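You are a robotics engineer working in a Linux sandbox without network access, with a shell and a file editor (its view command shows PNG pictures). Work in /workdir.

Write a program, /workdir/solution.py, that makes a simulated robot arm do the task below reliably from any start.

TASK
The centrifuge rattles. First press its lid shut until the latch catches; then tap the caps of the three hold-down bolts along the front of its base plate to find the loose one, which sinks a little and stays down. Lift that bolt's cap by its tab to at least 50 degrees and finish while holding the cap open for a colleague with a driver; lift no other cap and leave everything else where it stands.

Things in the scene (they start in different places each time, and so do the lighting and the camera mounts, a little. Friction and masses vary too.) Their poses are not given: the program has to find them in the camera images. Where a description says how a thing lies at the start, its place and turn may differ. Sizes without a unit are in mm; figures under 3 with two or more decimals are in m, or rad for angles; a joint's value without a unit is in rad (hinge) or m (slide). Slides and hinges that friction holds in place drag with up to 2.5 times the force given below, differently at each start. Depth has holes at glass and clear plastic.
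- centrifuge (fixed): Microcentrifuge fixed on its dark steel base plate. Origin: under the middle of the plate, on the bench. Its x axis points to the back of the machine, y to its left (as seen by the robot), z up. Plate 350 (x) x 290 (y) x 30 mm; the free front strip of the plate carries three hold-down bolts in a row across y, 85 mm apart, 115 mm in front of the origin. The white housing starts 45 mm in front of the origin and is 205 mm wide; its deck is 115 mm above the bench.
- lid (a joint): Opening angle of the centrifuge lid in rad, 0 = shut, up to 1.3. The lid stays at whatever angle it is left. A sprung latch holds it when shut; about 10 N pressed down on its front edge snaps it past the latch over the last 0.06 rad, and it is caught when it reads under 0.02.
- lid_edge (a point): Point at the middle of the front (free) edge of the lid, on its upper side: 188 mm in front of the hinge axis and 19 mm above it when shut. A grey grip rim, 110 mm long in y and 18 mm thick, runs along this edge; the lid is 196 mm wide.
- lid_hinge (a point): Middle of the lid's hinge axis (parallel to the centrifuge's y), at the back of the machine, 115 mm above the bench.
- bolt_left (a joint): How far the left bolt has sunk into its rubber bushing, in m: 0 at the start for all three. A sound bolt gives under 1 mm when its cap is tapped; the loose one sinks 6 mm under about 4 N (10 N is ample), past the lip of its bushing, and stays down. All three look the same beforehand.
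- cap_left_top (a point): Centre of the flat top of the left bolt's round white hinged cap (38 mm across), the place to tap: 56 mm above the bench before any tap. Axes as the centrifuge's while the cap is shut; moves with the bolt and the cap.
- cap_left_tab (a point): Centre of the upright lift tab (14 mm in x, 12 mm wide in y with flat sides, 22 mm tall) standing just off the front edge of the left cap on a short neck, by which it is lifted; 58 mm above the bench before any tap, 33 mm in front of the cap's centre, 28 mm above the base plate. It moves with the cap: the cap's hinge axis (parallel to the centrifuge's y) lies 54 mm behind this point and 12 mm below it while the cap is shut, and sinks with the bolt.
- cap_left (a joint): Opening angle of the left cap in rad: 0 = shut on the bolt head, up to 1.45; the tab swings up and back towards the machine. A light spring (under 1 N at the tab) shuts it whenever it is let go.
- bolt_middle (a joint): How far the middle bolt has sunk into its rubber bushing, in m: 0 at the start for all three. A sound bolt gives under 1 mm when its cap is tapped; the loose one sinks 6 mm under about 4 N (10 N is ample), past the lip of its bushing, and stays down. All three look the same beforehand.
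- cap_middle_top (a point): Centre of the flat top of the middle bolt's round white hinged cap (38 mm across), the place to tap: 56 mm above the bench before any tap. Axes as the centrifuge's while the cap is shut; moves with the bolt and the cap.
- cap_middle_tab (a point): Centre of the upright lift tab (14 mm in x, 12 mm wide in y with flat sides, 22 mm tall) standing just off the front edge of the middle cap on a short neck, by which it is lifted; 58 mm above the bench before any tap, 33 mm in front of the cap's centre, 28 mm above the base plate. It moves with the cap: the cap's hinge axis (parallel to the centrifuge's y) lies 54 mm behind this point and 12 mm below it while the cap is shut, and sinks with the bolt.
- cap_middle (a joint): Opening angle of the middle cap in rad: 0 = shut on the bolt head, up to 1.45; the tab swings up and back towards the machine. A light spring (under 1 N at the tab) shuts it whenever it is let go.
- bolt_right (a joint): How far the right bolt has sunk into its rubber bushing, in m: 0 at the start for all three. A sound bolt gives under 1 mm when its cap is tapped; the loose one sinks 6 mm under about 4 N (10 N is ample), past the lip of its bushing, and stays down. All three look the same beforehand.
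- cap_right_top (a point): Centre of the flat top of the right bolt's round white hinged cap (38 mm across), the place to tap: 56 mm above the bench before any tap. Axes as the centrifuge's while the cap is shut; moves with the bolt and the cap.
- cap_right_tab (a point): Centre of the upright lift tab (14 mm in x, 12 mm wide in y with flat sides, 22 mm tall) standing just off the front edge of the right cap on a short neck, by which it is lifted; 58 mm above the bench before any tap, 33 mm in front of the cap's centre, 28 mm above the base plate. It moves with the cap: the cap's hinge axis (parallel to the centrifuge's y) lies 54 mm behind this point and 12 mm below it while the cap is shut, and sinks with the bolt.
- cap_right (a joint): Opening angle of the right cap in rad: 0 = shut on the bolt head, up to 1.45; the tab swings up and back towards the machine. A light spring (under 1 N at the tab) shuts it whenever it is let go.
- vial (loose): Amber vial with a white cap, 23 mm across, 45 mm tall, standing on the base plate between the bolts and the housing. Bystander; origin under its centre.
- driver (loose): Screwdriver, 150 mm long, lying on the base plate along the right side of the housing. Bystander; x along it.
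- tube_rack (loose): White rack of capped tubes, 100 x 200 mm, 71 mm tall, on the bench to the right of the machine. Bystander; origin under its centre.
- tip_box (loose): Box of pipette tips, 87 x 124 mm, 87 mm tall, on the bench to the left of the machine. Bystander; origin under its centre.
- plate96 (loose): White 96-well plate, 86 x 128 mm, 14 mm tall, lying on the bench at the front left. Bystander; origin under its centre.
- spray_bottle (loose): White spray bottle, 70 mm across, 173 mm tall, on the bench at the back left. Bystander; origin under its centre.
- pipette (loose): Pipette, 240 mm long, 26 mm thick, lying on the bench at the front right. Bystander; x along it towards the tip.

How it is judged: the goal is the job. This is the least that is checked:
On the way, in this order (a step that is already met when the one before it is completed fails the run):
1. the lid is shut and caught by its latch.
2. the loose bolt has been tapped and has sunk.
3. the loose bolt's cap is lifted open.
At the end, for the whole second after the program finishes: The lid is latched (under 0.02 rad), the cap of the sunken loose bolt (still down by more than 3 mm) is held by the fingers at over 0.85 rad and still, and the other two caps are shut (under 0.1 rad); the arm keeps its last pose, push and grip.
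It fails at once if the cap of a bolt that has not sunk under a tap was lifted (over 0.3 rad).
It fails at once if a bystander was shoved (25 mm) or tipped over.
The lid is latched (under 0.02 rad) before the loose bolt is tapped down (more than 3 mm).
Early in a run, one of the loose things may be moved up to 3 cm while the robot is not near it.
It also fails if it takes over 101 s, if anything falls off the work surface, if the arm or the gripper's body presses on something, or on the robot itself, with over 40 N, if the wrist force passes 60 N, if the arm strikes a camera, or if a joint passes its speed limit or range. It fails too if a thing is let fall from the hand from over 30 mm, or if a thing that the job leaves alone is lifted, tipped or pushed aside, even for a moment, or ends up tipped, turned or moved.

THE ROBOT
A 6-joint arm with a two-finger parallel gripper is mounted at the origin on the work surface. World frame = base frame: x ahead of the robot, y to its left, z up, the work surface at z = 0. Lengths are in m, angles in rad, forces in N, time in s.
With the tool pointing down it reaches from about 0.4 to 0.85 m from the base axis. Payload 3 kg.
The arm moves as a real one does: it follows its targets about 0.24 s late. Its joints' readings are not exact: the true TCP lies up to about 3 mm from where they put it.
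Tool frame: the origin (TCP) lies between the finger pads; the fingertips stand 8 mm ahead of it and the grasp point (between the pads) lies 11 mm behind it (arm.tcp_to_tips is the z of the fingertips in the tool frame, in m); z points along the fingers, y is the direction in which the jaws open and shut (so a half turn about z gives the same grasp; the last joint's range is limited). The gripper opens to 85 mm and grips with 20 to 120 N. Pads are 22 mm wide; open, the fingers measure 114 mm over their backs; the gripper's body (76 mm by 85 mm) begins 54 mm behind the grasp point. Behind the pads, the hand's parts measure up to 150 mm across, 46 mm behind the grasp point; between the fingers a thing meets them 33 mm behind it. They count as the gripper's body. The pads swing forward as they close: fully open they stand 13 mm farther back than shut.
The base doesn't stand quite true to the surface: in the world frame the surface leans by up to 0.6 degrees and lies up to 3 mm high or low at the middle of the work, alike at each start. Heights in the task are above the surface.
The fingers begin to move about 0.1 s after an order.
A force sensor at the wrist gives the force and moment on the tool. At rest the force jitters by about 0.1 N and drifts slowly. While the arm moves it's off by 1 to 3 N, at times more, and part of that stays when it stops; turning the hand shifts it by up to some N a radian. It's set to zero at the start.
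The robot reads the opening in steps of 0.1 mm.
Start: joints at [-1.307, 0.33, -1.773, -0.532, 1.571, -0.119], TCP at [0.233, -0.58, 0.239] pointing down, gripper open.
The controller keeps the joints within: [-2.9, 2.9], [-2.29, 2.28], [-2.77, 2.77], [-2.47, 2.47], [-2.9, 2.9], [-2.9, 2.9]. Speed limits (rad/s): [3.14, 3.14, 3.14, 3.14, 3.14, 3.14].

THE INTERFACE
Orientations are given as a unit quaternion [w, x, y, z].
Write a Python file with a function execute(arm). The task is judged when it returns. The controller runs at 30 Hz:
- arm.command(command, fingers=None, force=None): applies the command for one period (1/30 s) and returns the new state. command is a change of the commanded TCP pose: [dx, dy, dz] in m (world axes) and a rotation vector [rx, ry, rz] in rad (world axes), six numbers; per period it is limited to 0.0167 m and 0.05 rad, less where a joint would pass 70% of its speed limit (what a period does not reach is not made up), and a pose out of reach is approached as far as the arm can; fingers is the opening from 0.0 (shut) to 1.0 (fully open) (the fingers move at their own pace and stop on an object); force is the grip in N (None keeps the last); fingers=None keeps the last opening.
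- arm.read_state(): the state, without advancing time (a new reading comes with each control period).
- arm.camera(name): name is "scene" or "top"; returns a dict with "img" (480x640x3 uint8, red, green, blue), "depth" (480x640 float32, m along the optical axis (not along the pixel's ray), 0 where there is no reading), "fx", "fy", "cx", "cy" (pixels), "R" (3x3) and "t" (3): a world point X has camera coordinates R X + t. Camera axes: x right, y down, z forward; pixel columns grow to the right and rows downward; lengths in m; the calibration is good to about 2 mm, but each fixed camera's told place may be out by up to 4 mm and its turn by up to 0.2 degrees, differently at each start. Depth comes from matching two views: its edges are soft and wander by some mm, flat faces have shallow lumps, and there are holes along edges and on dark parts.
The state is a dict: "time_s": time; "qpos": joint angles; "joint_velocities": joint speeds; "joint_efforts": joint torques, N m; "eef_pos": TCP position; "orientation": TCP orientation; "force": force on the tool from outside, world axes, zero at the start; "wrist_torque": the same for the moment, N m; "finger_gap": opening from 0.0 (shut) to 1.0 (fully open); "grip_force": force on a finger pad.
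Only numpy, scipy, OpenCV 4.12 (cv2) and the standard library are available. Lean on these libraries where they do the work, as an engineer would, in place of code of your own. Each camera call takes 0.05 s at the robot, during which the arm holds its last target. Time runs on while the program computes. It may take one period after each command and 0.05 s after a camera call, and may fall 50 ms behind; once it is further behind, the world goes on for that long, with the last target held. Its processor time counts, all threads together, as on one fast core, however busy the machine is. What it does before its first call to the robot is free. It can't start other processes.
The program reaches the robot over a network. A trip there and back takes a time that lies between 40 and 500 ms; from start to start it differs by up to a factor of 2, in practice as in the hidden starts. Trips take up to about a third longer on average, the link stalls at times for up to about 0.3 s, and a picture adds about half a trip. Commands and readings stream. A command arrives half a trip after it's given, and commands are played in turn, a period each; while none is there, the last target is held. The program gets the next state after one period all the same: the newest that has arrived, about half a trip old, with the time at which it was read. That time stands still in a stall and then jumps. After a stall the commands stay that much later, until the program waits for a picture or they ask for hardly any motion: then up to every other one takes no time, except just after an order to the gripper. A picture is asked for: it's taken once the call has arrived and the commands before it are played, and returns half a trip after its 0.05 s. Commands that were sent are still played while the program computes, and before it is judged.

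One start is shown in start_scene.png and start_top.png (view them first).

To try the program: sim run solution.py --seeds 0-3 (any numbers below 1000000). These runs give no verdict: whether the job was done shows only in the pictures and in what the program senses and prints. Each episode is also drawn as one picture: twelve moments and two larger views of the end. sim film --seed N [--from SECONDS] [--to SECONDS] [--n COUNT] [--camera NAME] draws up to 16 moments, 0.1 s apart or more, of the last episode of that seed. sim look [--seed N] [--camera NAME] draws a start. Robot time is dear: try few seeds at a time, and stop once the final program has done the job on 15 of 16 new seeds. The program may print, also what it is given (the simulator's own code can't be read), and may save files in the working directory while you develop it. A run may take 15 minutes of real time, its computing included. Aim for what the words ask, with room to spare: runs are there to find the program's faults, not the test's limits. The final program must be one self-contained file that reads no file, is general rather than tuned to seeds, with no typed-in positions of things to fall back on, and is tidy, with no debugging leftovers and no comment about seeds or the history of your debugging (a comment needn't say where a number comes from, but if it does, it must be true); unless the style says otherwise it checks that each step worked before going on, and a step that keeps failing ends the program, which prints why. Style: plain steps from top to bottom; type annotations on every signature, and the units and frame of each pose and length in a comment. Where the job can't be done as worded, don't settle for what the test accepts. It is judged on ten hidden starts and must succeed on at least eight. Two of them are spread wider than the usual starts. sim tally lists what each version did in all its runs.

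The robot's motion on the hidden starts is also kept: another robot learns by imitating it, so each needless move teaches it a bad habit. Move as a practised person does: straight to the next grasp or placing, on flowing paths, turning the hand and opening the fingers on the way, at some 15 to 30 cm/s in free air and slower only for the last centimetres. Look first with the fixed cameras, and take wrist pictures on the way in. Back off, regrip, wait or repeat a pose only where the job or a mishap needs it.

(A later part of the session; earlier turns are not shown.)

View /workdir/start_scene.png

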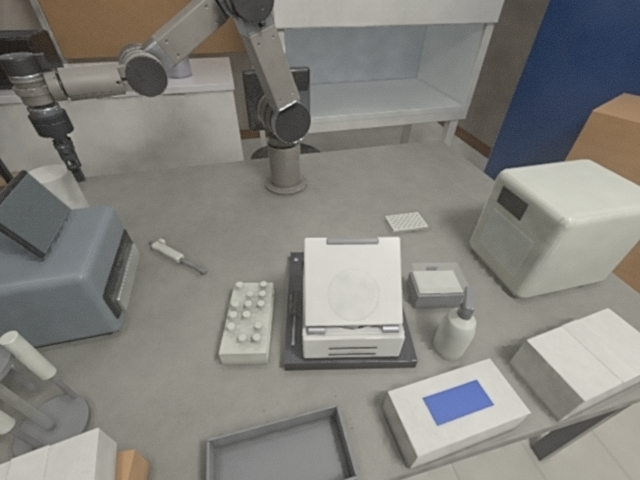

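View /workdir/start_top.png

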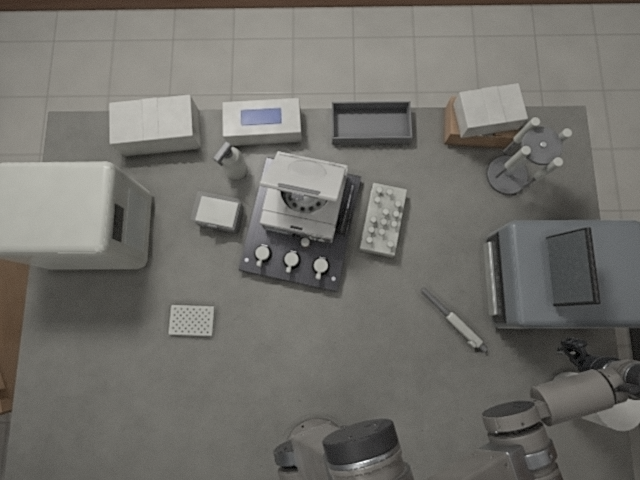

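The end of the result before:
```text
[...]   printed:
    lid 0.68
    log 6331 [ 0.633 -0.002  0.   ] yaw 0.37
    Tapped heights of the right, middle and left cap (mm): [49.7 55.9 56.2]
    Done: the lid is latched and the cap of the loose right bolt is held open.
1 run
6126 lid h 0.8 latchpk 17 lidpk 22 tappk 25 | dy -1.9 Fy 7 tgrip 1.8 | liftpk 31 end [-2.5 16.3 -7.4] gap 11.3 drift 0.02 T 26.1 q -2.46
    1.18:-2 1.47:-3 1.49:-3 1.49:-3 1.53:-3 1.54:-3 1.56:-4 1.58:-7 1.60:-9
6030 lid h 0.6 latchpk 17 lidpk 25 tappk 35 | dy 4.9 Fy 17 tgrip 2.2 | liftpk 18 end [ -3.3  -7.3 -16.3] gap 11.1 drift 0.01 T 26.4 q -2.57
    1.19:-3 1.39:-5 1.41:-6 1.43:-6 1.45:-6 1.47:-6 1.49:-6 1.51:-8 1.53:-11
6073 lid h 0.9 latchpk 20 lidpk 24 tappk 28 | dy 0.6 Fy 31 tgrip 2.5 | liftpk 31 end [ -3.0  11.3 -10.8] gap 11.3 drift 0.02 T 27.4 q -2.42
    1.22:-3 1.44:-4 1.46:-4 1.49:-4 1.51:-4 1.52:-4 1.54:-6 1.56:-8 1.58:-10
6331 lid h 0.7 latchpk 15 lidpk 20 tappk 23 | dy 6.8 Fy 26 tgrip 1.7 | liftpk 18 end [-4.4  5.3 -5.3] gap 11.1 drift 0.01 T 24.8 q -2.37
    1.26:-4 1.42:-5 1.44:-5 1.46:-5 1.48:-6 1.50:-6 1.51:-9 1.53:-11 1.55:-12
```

```bash
cd /workdir; sed -n '160,480p' solution.py; sim run solution.py --seeds 300-315 > f.txt; grep -v -e drawn -e printed f.txt | sed 's/peaks (.*limit)//'; python3 - <<'E'
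import re,cv2,numpy as np
fs=re.findall(r'picture: (\S+)',open('f.txt').read());print(len(fs))
T=[]
for f in fs:
    im=cv2.imread(f);c=cv2.resize(im[675+160:675+330,600+170:600+440],None,fx=1.8,fy=1.8,interpolation=cv2.INTER_CUBIC);cv2.putText(c,f[-7:-4],(5,22),0,.7,(0,255,255),2);T.append(c)
if len(T)==16:cv2.imwrite('a.png',np.vstack([np.hstack(T[i:i+4]) for i in range(0,16,4)]))
E
sim tally | tail -8
```

View /workdir/a.png

```text
def find_lid_angle(view: dict, frame: Frame) -> Optional[float]:
    """The lid's opening (rad) from the depth points on its upper side."""
    x, y, z = (frame.from_world(point_cloud(view)) - LID_HINGE).T
    radius = np.hypot(x, z)
    on_lid = (abs(y) < 0.085) & (z > 0.01) & (x < 0.01) & (radius > 0.10) & (radius < 0.17)
    if on_lid.sum() < 50:
        return None
    return float(np.median(np.arctan2(z, -x)[on_lid] - np.arcsin(LID_TOP / radius[on_lid])))


# ---------------------------------------------------------------- moving


class Hand:
    """Drives the point midway between the fingertips (m, machine frame)."""

    def __init__(self, arm: Any, frame: Frame) -> None:
        self.arm = arm
        self.frame = frame
        self.state = arm.read_state()
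        self.target = self.tips()  # m, machine
        self.attitude = Rotation.from_quat(np.roll(self.state["orientation"], -1))  # commanded, world
        self.opening = JAW_SPAN  # m, commanded
        self.forces = [self.state["force"] @ frame.axes]  # N, machine; one reading a period
        self.force_zero = np.zeros(3)  # N, machine

    def tips(self) -> np.ndarray:
        """The measured fingertip point (m, machine)."""
        return self.frame.from_world(self.state["eef_pos"]) - self.arm.tcp_to_tips * UP

    def gap(self) -> float:
        """The measured opening (m)."""
        return self.state["finger_gap"] * JAW_SPAN

    def force(self) -> np.ndarray:
        """The contact force on the hand (N, machine)."""
        return np.mean(self.forces[-2:], axis=0) - self.force_zero

    def tare(self) -> None:
        """Take the latest readings, which must come from free air, as zero force."""
        self.force_zero = np.median(self.forces[-8:], axis=0)

    def step(self, target: np.ndarray, turn: np.ndarray = np.zeros(3)) -> None:
        """Command target (m, machine) and a further turn (rotation vector, world) for one period."""
        shift = self.frame.axes @ (target - self.target)  # m, world
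        self.state = self.arm.command(np.r_[shift, turn], fingers=self.opening / JAW_SPAN, force=GRIP_FORCE)
        self.target = target
        self.attitude = Rotation.from_rotvec(turn) * self.attitude
        self.forces.append(self.state["force"] @ self.frame.axes)

    def plan(self, points: list[np.ndarray], speeds: list[float], end_speed: float) -> np.ndarray:
        """One target a period along a smooth curve from here through points (m, machine).

        speeds (m/s) holds the limit on the leg to each point; the curve ends at end_speed (m/s).
        """
        knots = np.vstack([self.target, *points])
        chord = np.r_[0, np.cumsum(np.sqrt(np.linalg.norm(np.diff(knots, axis=0), axis=1)))]
        curve = CubicSpline(chord, knots, bc_type="natural")
        u = np.linspace(0, chord[-1], 300)
        length = np.r_[0, np.cumsum(np.linalg.norm(np.diff(curve(u), axis=0), axis=1))]
        bend = np.linalg.norm(np.cross(curve(u, 1), curve(u, 2)), axis=1) / np.linalg.norm(curve(u, 1), axis=1) ** 3
        leg_limit = np.array(speeds)[np.searchsorted(chord[1:-1], u)]
        limit = np.minimum(leg_limit, np.sqrt(ACCELERATION / (bend + 1e-6)))
        limit[0], limit[-1] = 0.0, end_speed
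        speed = np.sqrt((limit ** 2 + 2 * ACCELERATION * abs(length[:, None] - length)).min(axis=1))
        time = np.r_[0, np.cumsum(2 * np.diff(length) / (speed[1:] + speed[:-1]))]
        ticks = np.linspace(0, time[-1], int(np.ceil(time[-1] / PERIOD)) + 1)[1:]
        return curve(np.interp(ticks, time, u))

    def glide(self, points: list[np.ndarray], speeds: list[float], end_speed: float = 0.0) -> None:
        """Move through points (m, machine) without stopping; see plan."""
        for target in self.plan(points, speeds, end_speed):
            self.step(target)

    def hold(self, seconds: float) -> None:
        """Keep the present target."""
        for _ in range(round(seconds / PERIOD)):
            self.step(self.target)

    def settle(self, near: float) -> None:
        """Wait until the hand is within near (m) of its target or has come to rest close to it."""
        anchor, since = self.tips(), self.state["time_s"]  # m, machine; s
        for _ in range(120):
            error = np.linalg.norm(self.tips() - self.target)
            if np.linalg.norm(self.tips() - anchor) > 0.0002:
                anchor, since = self.tips(), self.state["time_s"]
            if error < near or (error < STICTION and self.state["time_s"] - since > 0.25):
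                return
            self.step(self.target)
        raise StepFailed("the hand did not reach its target")

    def press_direction(self) -> np.ndarray:
        """Motion (machine) per unit of descent while pressing.

        Under an upward force the arm gives outwards as well as upwards; drawing the hand
        towards the base as it descends keeps it from wedging on the surface.
        """
        heading = self.state["qpos"][0]
        return np.array([-0.7 * np.cos(heading), -0.7 * np.sin(heading), 0.0]) @ self.frame.axes - UP

    def press(self, force: float, floor: float) -> Optional[float]:
        """Creep down until force (N) is met, and return the fingertips' height there (m, machine).

        Returns None if that force is not met above the height floor (m, machine).
        """
        direction = self.press_direction()
        lead = force / STIFFNESS + 0.0015  # m; the readings come late, so the target slows beyond this
        for _ in range(300):
            height = self.tips()[2]
            if self.force()[2] > force:
                return height
            if height < floor:
                break
            room = self.target[2] - (height - lead)
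            self.step(self.target + direction * np.clip(room, CRAWL_SPEED * PERIOD, CREEP_SPEED * PERIOD))
        return None


def swing(offset: np.ndarray, angle: float) -> np.ndarray:
    """An offset from a hinge (m, machine) after the lid or cap has opened by angle (rad)."""
    return Rotation.from_euler("y", angle).apply(offset)


# ---------------------------------------------------------------- the steps


def look(arm: Any) -> tuple[Frame, float]:
    """Find the machine frame and the lid's opening (rad) with the fixed cameras."""
    for _ in range(ATTEMPTS):
        frame = find_machine(arm.camera("top"))
        lid_angle = find_lid_angle(arm.camera("scene"), frame) if frame else None
        if lid_angle is not None:
            return frame, lid_angle
    raise StepFailed("the cameras did not find the centrifuge's caps and lid")


def on_lid(angle: float) -> np.ndarray:
    """The fingertip point (m, machine) that rests just behind the lid's edge at angle (rad)."""
    corner = LID_HINGE + swing(np.array([0.005 - LID_REACH, 0.0, LID_TOP]), angle)
    return corner + [PAD_HALF_WIDTH, 0.0, 0.0]


def lower_lid(hand: Hand, lid_angle: float) -> None:
    """Rise from the start, pass over the lid's edge and sweep the lid down into its latch."""
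    start, edge = hand.target, on_lid(lid_angle)  # m, machine
    cruise = max(start[2] + 0.07, edge[2] + 0.05)  # m, machine
    over_edge = edge + [0.012, -0.05, 0.045]  # m, machine
    climbed = np.r_[(0.75 * start + 0.25 * over_edge)[:2] - [0.02, 0.0], cruise]  # m, machine
    sweep = [on_lid(angle) for angle in np.linspace(lid_angle + 0.1, 0.12, 6)]  # m, machine
    points = [climbed, over_edge, *sweep, on_lid(0.04)]
    path = hand.plan(points, [0.30, 0.30, 0.15, 0.08] + [0.12] * 4 + [0.03], CREEP_SPEED)

    # The hand turns and the fingers shut on the way to the lid.
    downward = Rotation.from_matrix(hand.frame.axes) * Rotation.from_euler("x", np.pi)  # world
    turn = (downward * hand.attitude.inv()).as_rotvec()
    arrival = int(np.argmin(np.linalg.norm(path - over_edge, axis=1)))
    shares = np.diff(0.5 - 0.5 * np.cos(np.linspace(0, np.pi, arrival + 1)))
    hand.opening = 0.0
    for target, share in zip(path, shares):
        hand.step(target, share * turn)
    hand.tare()
    for target in path[arrival:]:
        hand.step(target)


def latch_lid(hand: Hand) -> float:
    """Press the lid past its latch and home. Returns how far above its expected height it stopped (m)."""
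    shut = on_lid(0.0)[2]  # m, machine
    for attempt in range(ATTEMPTS):
        latch = hand.press(LATCH_TOUCH_FORCE, shut - 0.010)  # m, machine
        if latch is None:
            raise StepFailed("the fingers did not meet the lid's latch")
        height = hand.press(LATCH_FORCE + 4 * attempt, latch - 0.005)  # m, machine
        if height is None:  # past the latch: a lighter press finds the deck
            height = hand.press(TAP_FORCE, shut - 0.010)
        if height is None:
            raise StepFailed("the fingers did not meet the shut lid")
        # Having felt the latch's stroke, allow more for the errors of the camera and the arm.
        tolerance = 0.009 if latch - height > 0.0065 else 0.005  # m
        if height < shut + tolerance:
            return height - shut
    hand.glide([hand.target + 0.015 * UP], [0.05])
    raise StepFailed(f"the lid stops {1000 * (height - shut):.0f} mm short of shut")


def hop(start: np.ndarray, goal: np.ndarray) -> list[np.ndarray]:
    """Points (m, machine) that lead up from start, over what stands between, and down on to goal."""
    if start[2] > LID_HINGE[2]:  # off the lid and round the front of the housing
        over = [start + [0.0, 0.0, 0.013], start + [-0.028, 0.25 * goal[1], 0.024],
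                np.array([goal[0] + 0.008, 0.9 * goal[1], start[2] - 0.015])]
    elif abs(goal[1] - start[1]) > BOLT_PITCH / 2:  # to another bolt
        over = [np.r_[(start + share * (goal - start))[:2], VIAL_CLEARANCE] for share in (0.18, 0.85)]
    else:  # over this cap's own tab
        over = [np.r_[(start + share * (goal - start))[:2], goal[2] + rise]
                for share, rise in ((0.1, 0.018), (0.6, 0.027))]
    return [*over, goal + 0.010 * UP, goal]


def descent_speeds(points: list[np.ndarray]) -> list[float]:
    """Speed limits (m/s) for a hop: brisk, and slow on the last leg."""
    return [0.20] * (len(points) - 1) + [0.04]


def tap_caps(hand: Hand, height_error: float) -> np.ndarray:
    """Tap the three caps in turn. Returns the height at which each stopped (m, machine).

    height_error (m) is how far above its expected height the shut lid was felt.
    """
    heights = []
    for name, top in zip(CAP_NAMES, CAP_TOPS):
        touch = top + [0.003, 0.0, height_error]  # m, machine; a little away from the tab
        points = hop(hand.target, touch)
        hand.glide(points, descent_speeds(points), CREEP_SPEED)
        hand.tare()
        height = hand.press(TAP_FORCE, touch[2] - 0.012)  # m, machine
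        if height is None:
            raise StepFailed(f"the fingers did not meet the {name} cap")
        heights.append(height)
    return np.array(heights)


def find_loose_bolt(hand: Hand, height_error: float) -> tuple[int, np.ndarray]:
    """Tap until one cap stays down. Returns its index and its top's centre (m, machine)."""
    for _ in range(2):
        heights = tap_caps(hand, height_error)
        print("Tapped heights of the right, middle and left cap (mm):", np.round(1000 * heights, 1))
        lowest, second, _ = np.argsort(heights)
        if heights[second] - heights[lowest] > SUNK_DEPTH:
            return lowest, np.r_[CAP_TOPS[lowest, :2], heights[lowest] + 0.001]
    raise StepFailed("no single bolt sank under the taps")


def holds_tab(hand: Hand) -> bool:
    """Whether the pads are clamped on something as wide as a tab."""
    return abs(hand.gap() - TAB_WIDTH) < 0.002 and hand.state["grip_force"] > 0.4 * GRIP_FORCE


def centre_on_tab(hand: Hand) -> None:
    """Narrow the fingers slowly. If one touches early, the gap left over shows how far to move over."""
    hand.tare()
    for opening in np.arange(TAB_OPENING - 0.008, 0.0, -0.013 * PERIOD):  # m
        hand.opening = opening
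        hand.step(hand.target)
        spare = (hand.gap() - TAB_WIDTH) / 2  # m
        side_force = hand.force()[1]
        if spare < 0.001:
            return
        if abs(side_force) > 4.0:
            middle = hand.tips()[1] + np.sign(side_force) * spare + side_force / SIDE_STIFFNESS  # m, machine y
            hand.opening = hand.gap()
            centred = np.array([hand.target[0], middle, hand.target[2]])  # m, machine
            # A target a little beyond it breaks the joints' static friction.
            hand.glide([centred + [0.0, 0.0025 * np.sign(side_force), 0.0]], [0.04])
            hand.hold(0.3)
            hand.glide([centred], [0.04])
            return


def grip_tab(hand: Hand, top: np.ndarray) -> bool:
    """Grip the upper part of the tab of the cap whose top is at top (m, machine)."""
    grip = top + [TAB_X - 0.001, 0.0, 0.0]  # m, machine; level with the cap's top, so clear of it
    points = hop(hand.target, grip)
    for tick, target in enumerate(hand.plan(points, descent_speeds(points), 0.0)):
        if tick * PERIOD > 0.2:  # s; by then the fingers are leaving the last cap
            hand.opening = TAB_OPENING
        hand.step(target)
    hand.settle(0.004)
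    centre_on_tab(hand)
    hand.opening = 0.0
    for _ in range(45):
        hand.step(hand.target)
        if holds_tab(hand):
            return True
    return False


def lift_cap(hand: Hand) -> bool:
    """Carry the tab round the cap's hinge. Returns whether it is still held once the arm is at rest."""
    lever = TAB_PIVOT - CAP_HINGE  # m, machine
    centre = hand.target - lever  # m, machine
    arc = [centre + swing(lever, angle) for angle in np.linspace(0, CAP_OPEN_ANGLE, 13)[1:]]
    hand.glide(arc, [0.025] + [0.05] * 11)
    hand.settle(0.0)
    return holds_tab(hand)


def hold_cap_open(hand: Hand, top: np.ndarray) -> None:
    """Grip and lift the cap whose top is at top (m, machine)."""
    for attempt in range(ATTEMPTS):
        if grip_tab(hand, top + 0.001 * attempt * UP) and lift_cap(hand):
            return
        hand.opening = TAB_OPENING
        hand.hold(0.5)
    raise StepFailed("the tab could not be held")


def execute(arm: Any) -> None:
    """Do the job, or print why it had to stop."""
    try:
        frame, lid_angle = look(arm)
        hand = Hand(arm, frame)
        lower_lid(hand, lid_angle)
        height_error = latch_lid(hand)
        loose, top = find_loose_bolt(hand, height_error)
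        hold_cap_open(hand, top)
        print(f"Done: the lid is latched and the cap of the loose {CAP_NAMES[loose]} bolt is held open.")
    except StepFailed as reason:
        print(f"Stopped: {reason}.")
seed 300: ran (24.88 s)
  : {'wrist_N': 25.05, 'joint_speed': 0.23}
    Tapped heights of the right, middle and left cap (mm): [56.1 50.2 56.5]
    Done: the lid is latched and the cap of the loose middle bolt is held open.
seed 301: ran (26.09 s)
  : {'wrist_N': 25.56, 'joint_speed': 0.21}
    Tapped heights of the right, middle and left cap (mm): [55.9 50.1 56.1]
    Done: the lid is latched and the cap of the loose middle bolt is held open.
seed 302: ran (29.32 s)
  : {'wrist_N': 28.85, 'joint_speed': 0.24}
    Tapped heights of the right, middle and left cap (mm): [56.3 56.5 50.6]
    Done: the lid is latched and the cap of the loose left bolt is held open.
seed 303: ran (25.7 s, 0.05 s of it while the program computed)
  : {'wrist_N': 27.76, 'joint_speed': 0.22}
    Tapped heights of the right, middle and left cap (mm): [56.1 50.2 56.3]
    Done: the lid is latched and the cap of the loose middle bolt is held open.
seed 304: ran (28.77 s)
  : {'wrist_N': 26.34, 'joint_speed': 0.22}
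    Tapped heights of the right, middle and left cap (mm): [50.2 56.1 56. ]
    Done: the lid is latched and the cap of the loose right bolt is held open.
seed 305: ran (27.76 s)
  : {'wrist_N': 26.94, 'joint_speed': 0.2}
    Tapped heights of the right, middle and left cap (mm): [56.4 50.3 56.1]
    Done: the lid is latched and the cap of the loose middle bolt is held open.
seed 306: ran (26.98 s)
  : {'wrist_N': 30.71, 'joint_speed': 0.2}
    Tapped heights of the right, middle and left cap (mm): [56.3 50.3 56.2]
    Done: the lid is latched and the cap of the loose middle bolt is held open.
seed 307: ran (26.16 s)
  : {'wrist_N': 33.03, 'joint_speed': 0.21}
    Tapped heights of the right, middle and left cap (mm): [56.5 56.2 50.3]
    Done: the lid is latched and the cap of the loose left bolt is held open.
seed 308: ran (29.81 s)
  : {'wrist_N': 27.02, 'joint_speed': 0.22}
    Tapped heights of the right, middle and left cap (mm): [56.2 56.1 50.1]
    Done: the lid is latched and the cap of the loose left bolt is held open.
seed 309: ran (25.42 s)
  : {'wrist_N': 32.52, 'joint_speed': 0.21}
    Tapped heights of the right, middle and left cap (mm): [50.2 56.3 56.5]
    Done: the lid is latched and the cap of the loose right bolt is held open.
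seed 310: ran (27.01 s)
  : {'wrist_N': 31.56, 'joint_speed': 0.22}
    Tapped heights of the right, middle and left cap (mm): [50.5 56.4 56.4]
    Done: the lid is latched and the cap of the loose right bolt is held open.
seed 311: ran (25.95 s, 0.06 s of it while the program computed)
  : {'wrist_N': 28.62, 'joint_speed': 0.2}
    Tapped heights of the right, middle and left cap (mm): [56.2 56.3 50.4]
    Done: the lid is latched and the cap of the loose left bolt is held open.
seed 312: ran (29.23 s)
  : {'wrist_N': 24.57, 'joint_speed': 0.21}
    Tapped heights of the right, middle and left cap (mm): [49.5 55.7 55.7]
    Done: the lid is latched and the cap of the loose right bolt is held open.
seed 313: ran (27.26 s)
  : {'wrist_N': 26.82, 'joint_speed': 0.19}
    Tapped heights of the right, middle and left cap (mm): [56.5 56.4 50.3]
    Done: the lid is latched and the cap of the loose left bolt is held open.
seed 314: ran (29.23 s)
  : {'wrist_N': 23.91, 'joint_speed': 0.2}
    Tapped heights of the right, middle and left cap (mm): [56.2 50.1 55.9]
    Done: the lid is latched and the cap of the loose middle bolt is held open.
seed 315: ran (27.68 s, 0.16 s of it while the program computed)
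  : {'wrist_N': 24.97, 'joint_speed': 0.21}
    Tapped heights of the right, middle and left cap (mm): [50.  56.1 56.1]
    Done: the lid is latched and the cap of the loose right bolt is held open.
16 run
16
version 8, dbg.py: 6 runs, on seeds 5-10; peak wrist force 37 N, highest fall 0 mm, largest shift of a thing to be left alone 0 mm
version 9, solution.py: 8 runs, on seeds 100-107; peak wrist force 43 N, highest fall 0 mm, largest shift of a thing to be left alone 0 mm
version 10, dbg.py: 1 runs, on seeds 106; peak wrist force 44 N, highest fall 0 mm, largest shift of a thing to be left alone 0 mm
version 11, dbg.py: 3 runs, on seeds 6-7,106; peak wrist force 40 N, highest fall 0 mm, largest shift of a thing to be left alone 0 mm
version 12, dbg.py: 3 runs, on seeds 7,106,215; peak wrist force 47 N, highest fall 0 mm, largest shift of a thing to be left alone 0 mm
version 13, solution.py: 16 runs, on seeds 200-215; peak wrist force 47 N, highest fall 0 mm, largest shift of a thing to be left alone 0 mm
version 14, dbg.py: 4 runs, on seeds 204,208,210,215; peak wrist force 35 N, highest fall 0 mm, largest shift of a thing to be left alone 0 mm
version 15, solution.py as it stands: 16 runs, on seeds 300-315; peak wrist force 33 N, highest fall 0 mm, largest shift of a thing to be left alone 0 mm
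```

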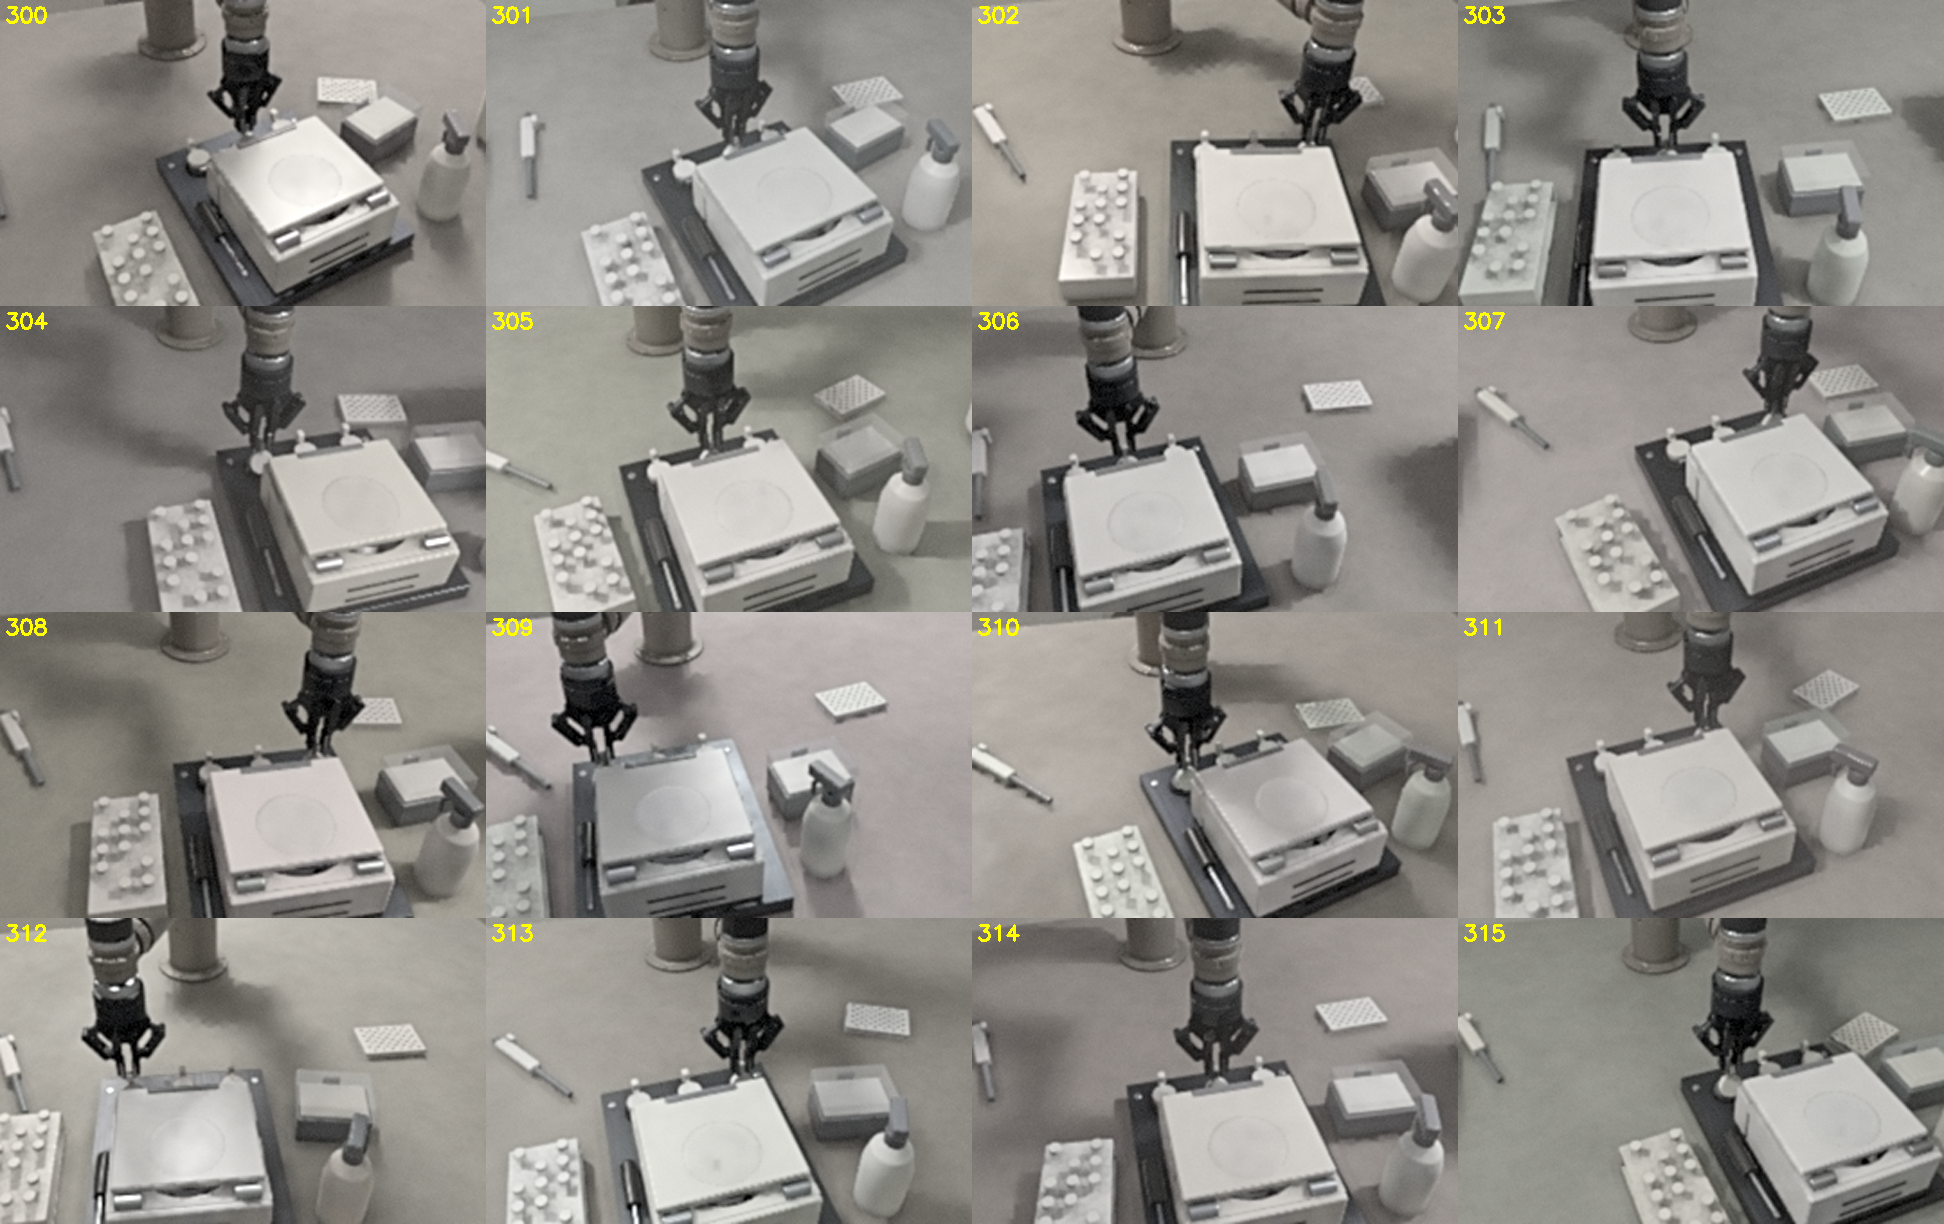

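```bash
cd /workdir; sim tally | head -9
```

```text
versions 1-3: 9 runs
version 4, dbg.py: 2 runs, on seeds 0-1; peak wrist force 18 N, highest fall 0 mm, largest shift of a thing to be left alone 0 mm
version 5, dbg.py: 1 runs, on seeds 0; peak wrist force 44 N, highest fall 0 mm, largest shift of a thing to be left alone 0 mm
version 6, dbg.py: 4 runs, on seeds 1-4; peak wrist force 34 N, highest fall 0 mm, largest shift of a thing to be left alone 0 mm
version 7, dbg.py: 6 runs, on seeds 2-7; peak wrist force 60 N, highest fall 0 mm, largest shift of a thing to be left alone 0 mm
version 8, dbg.py: 6 runs, on seeds 5-10; peak wrist force 37 N, highest fall 0 mm, largest shift of a thing to be left alone 0 mm
version 9, solution.py: 8 runs, on seeds 100-107; peak wrist force 43 N, highest fall 0 mm, largest shift of a thing to be left alone 0 mm
version 10, dbg.py: 1 runs, on seeds 106; peak wrist force 44 N, highest fall 0 mm, largest shift of a thing to be left alone 0 mm
version 11, dbg.py: 3 runs, on seeds 6-7,106; peak wrist force 40 N, highest fall 0 mm, largest shift of a thing to be left alone 0 mm
```

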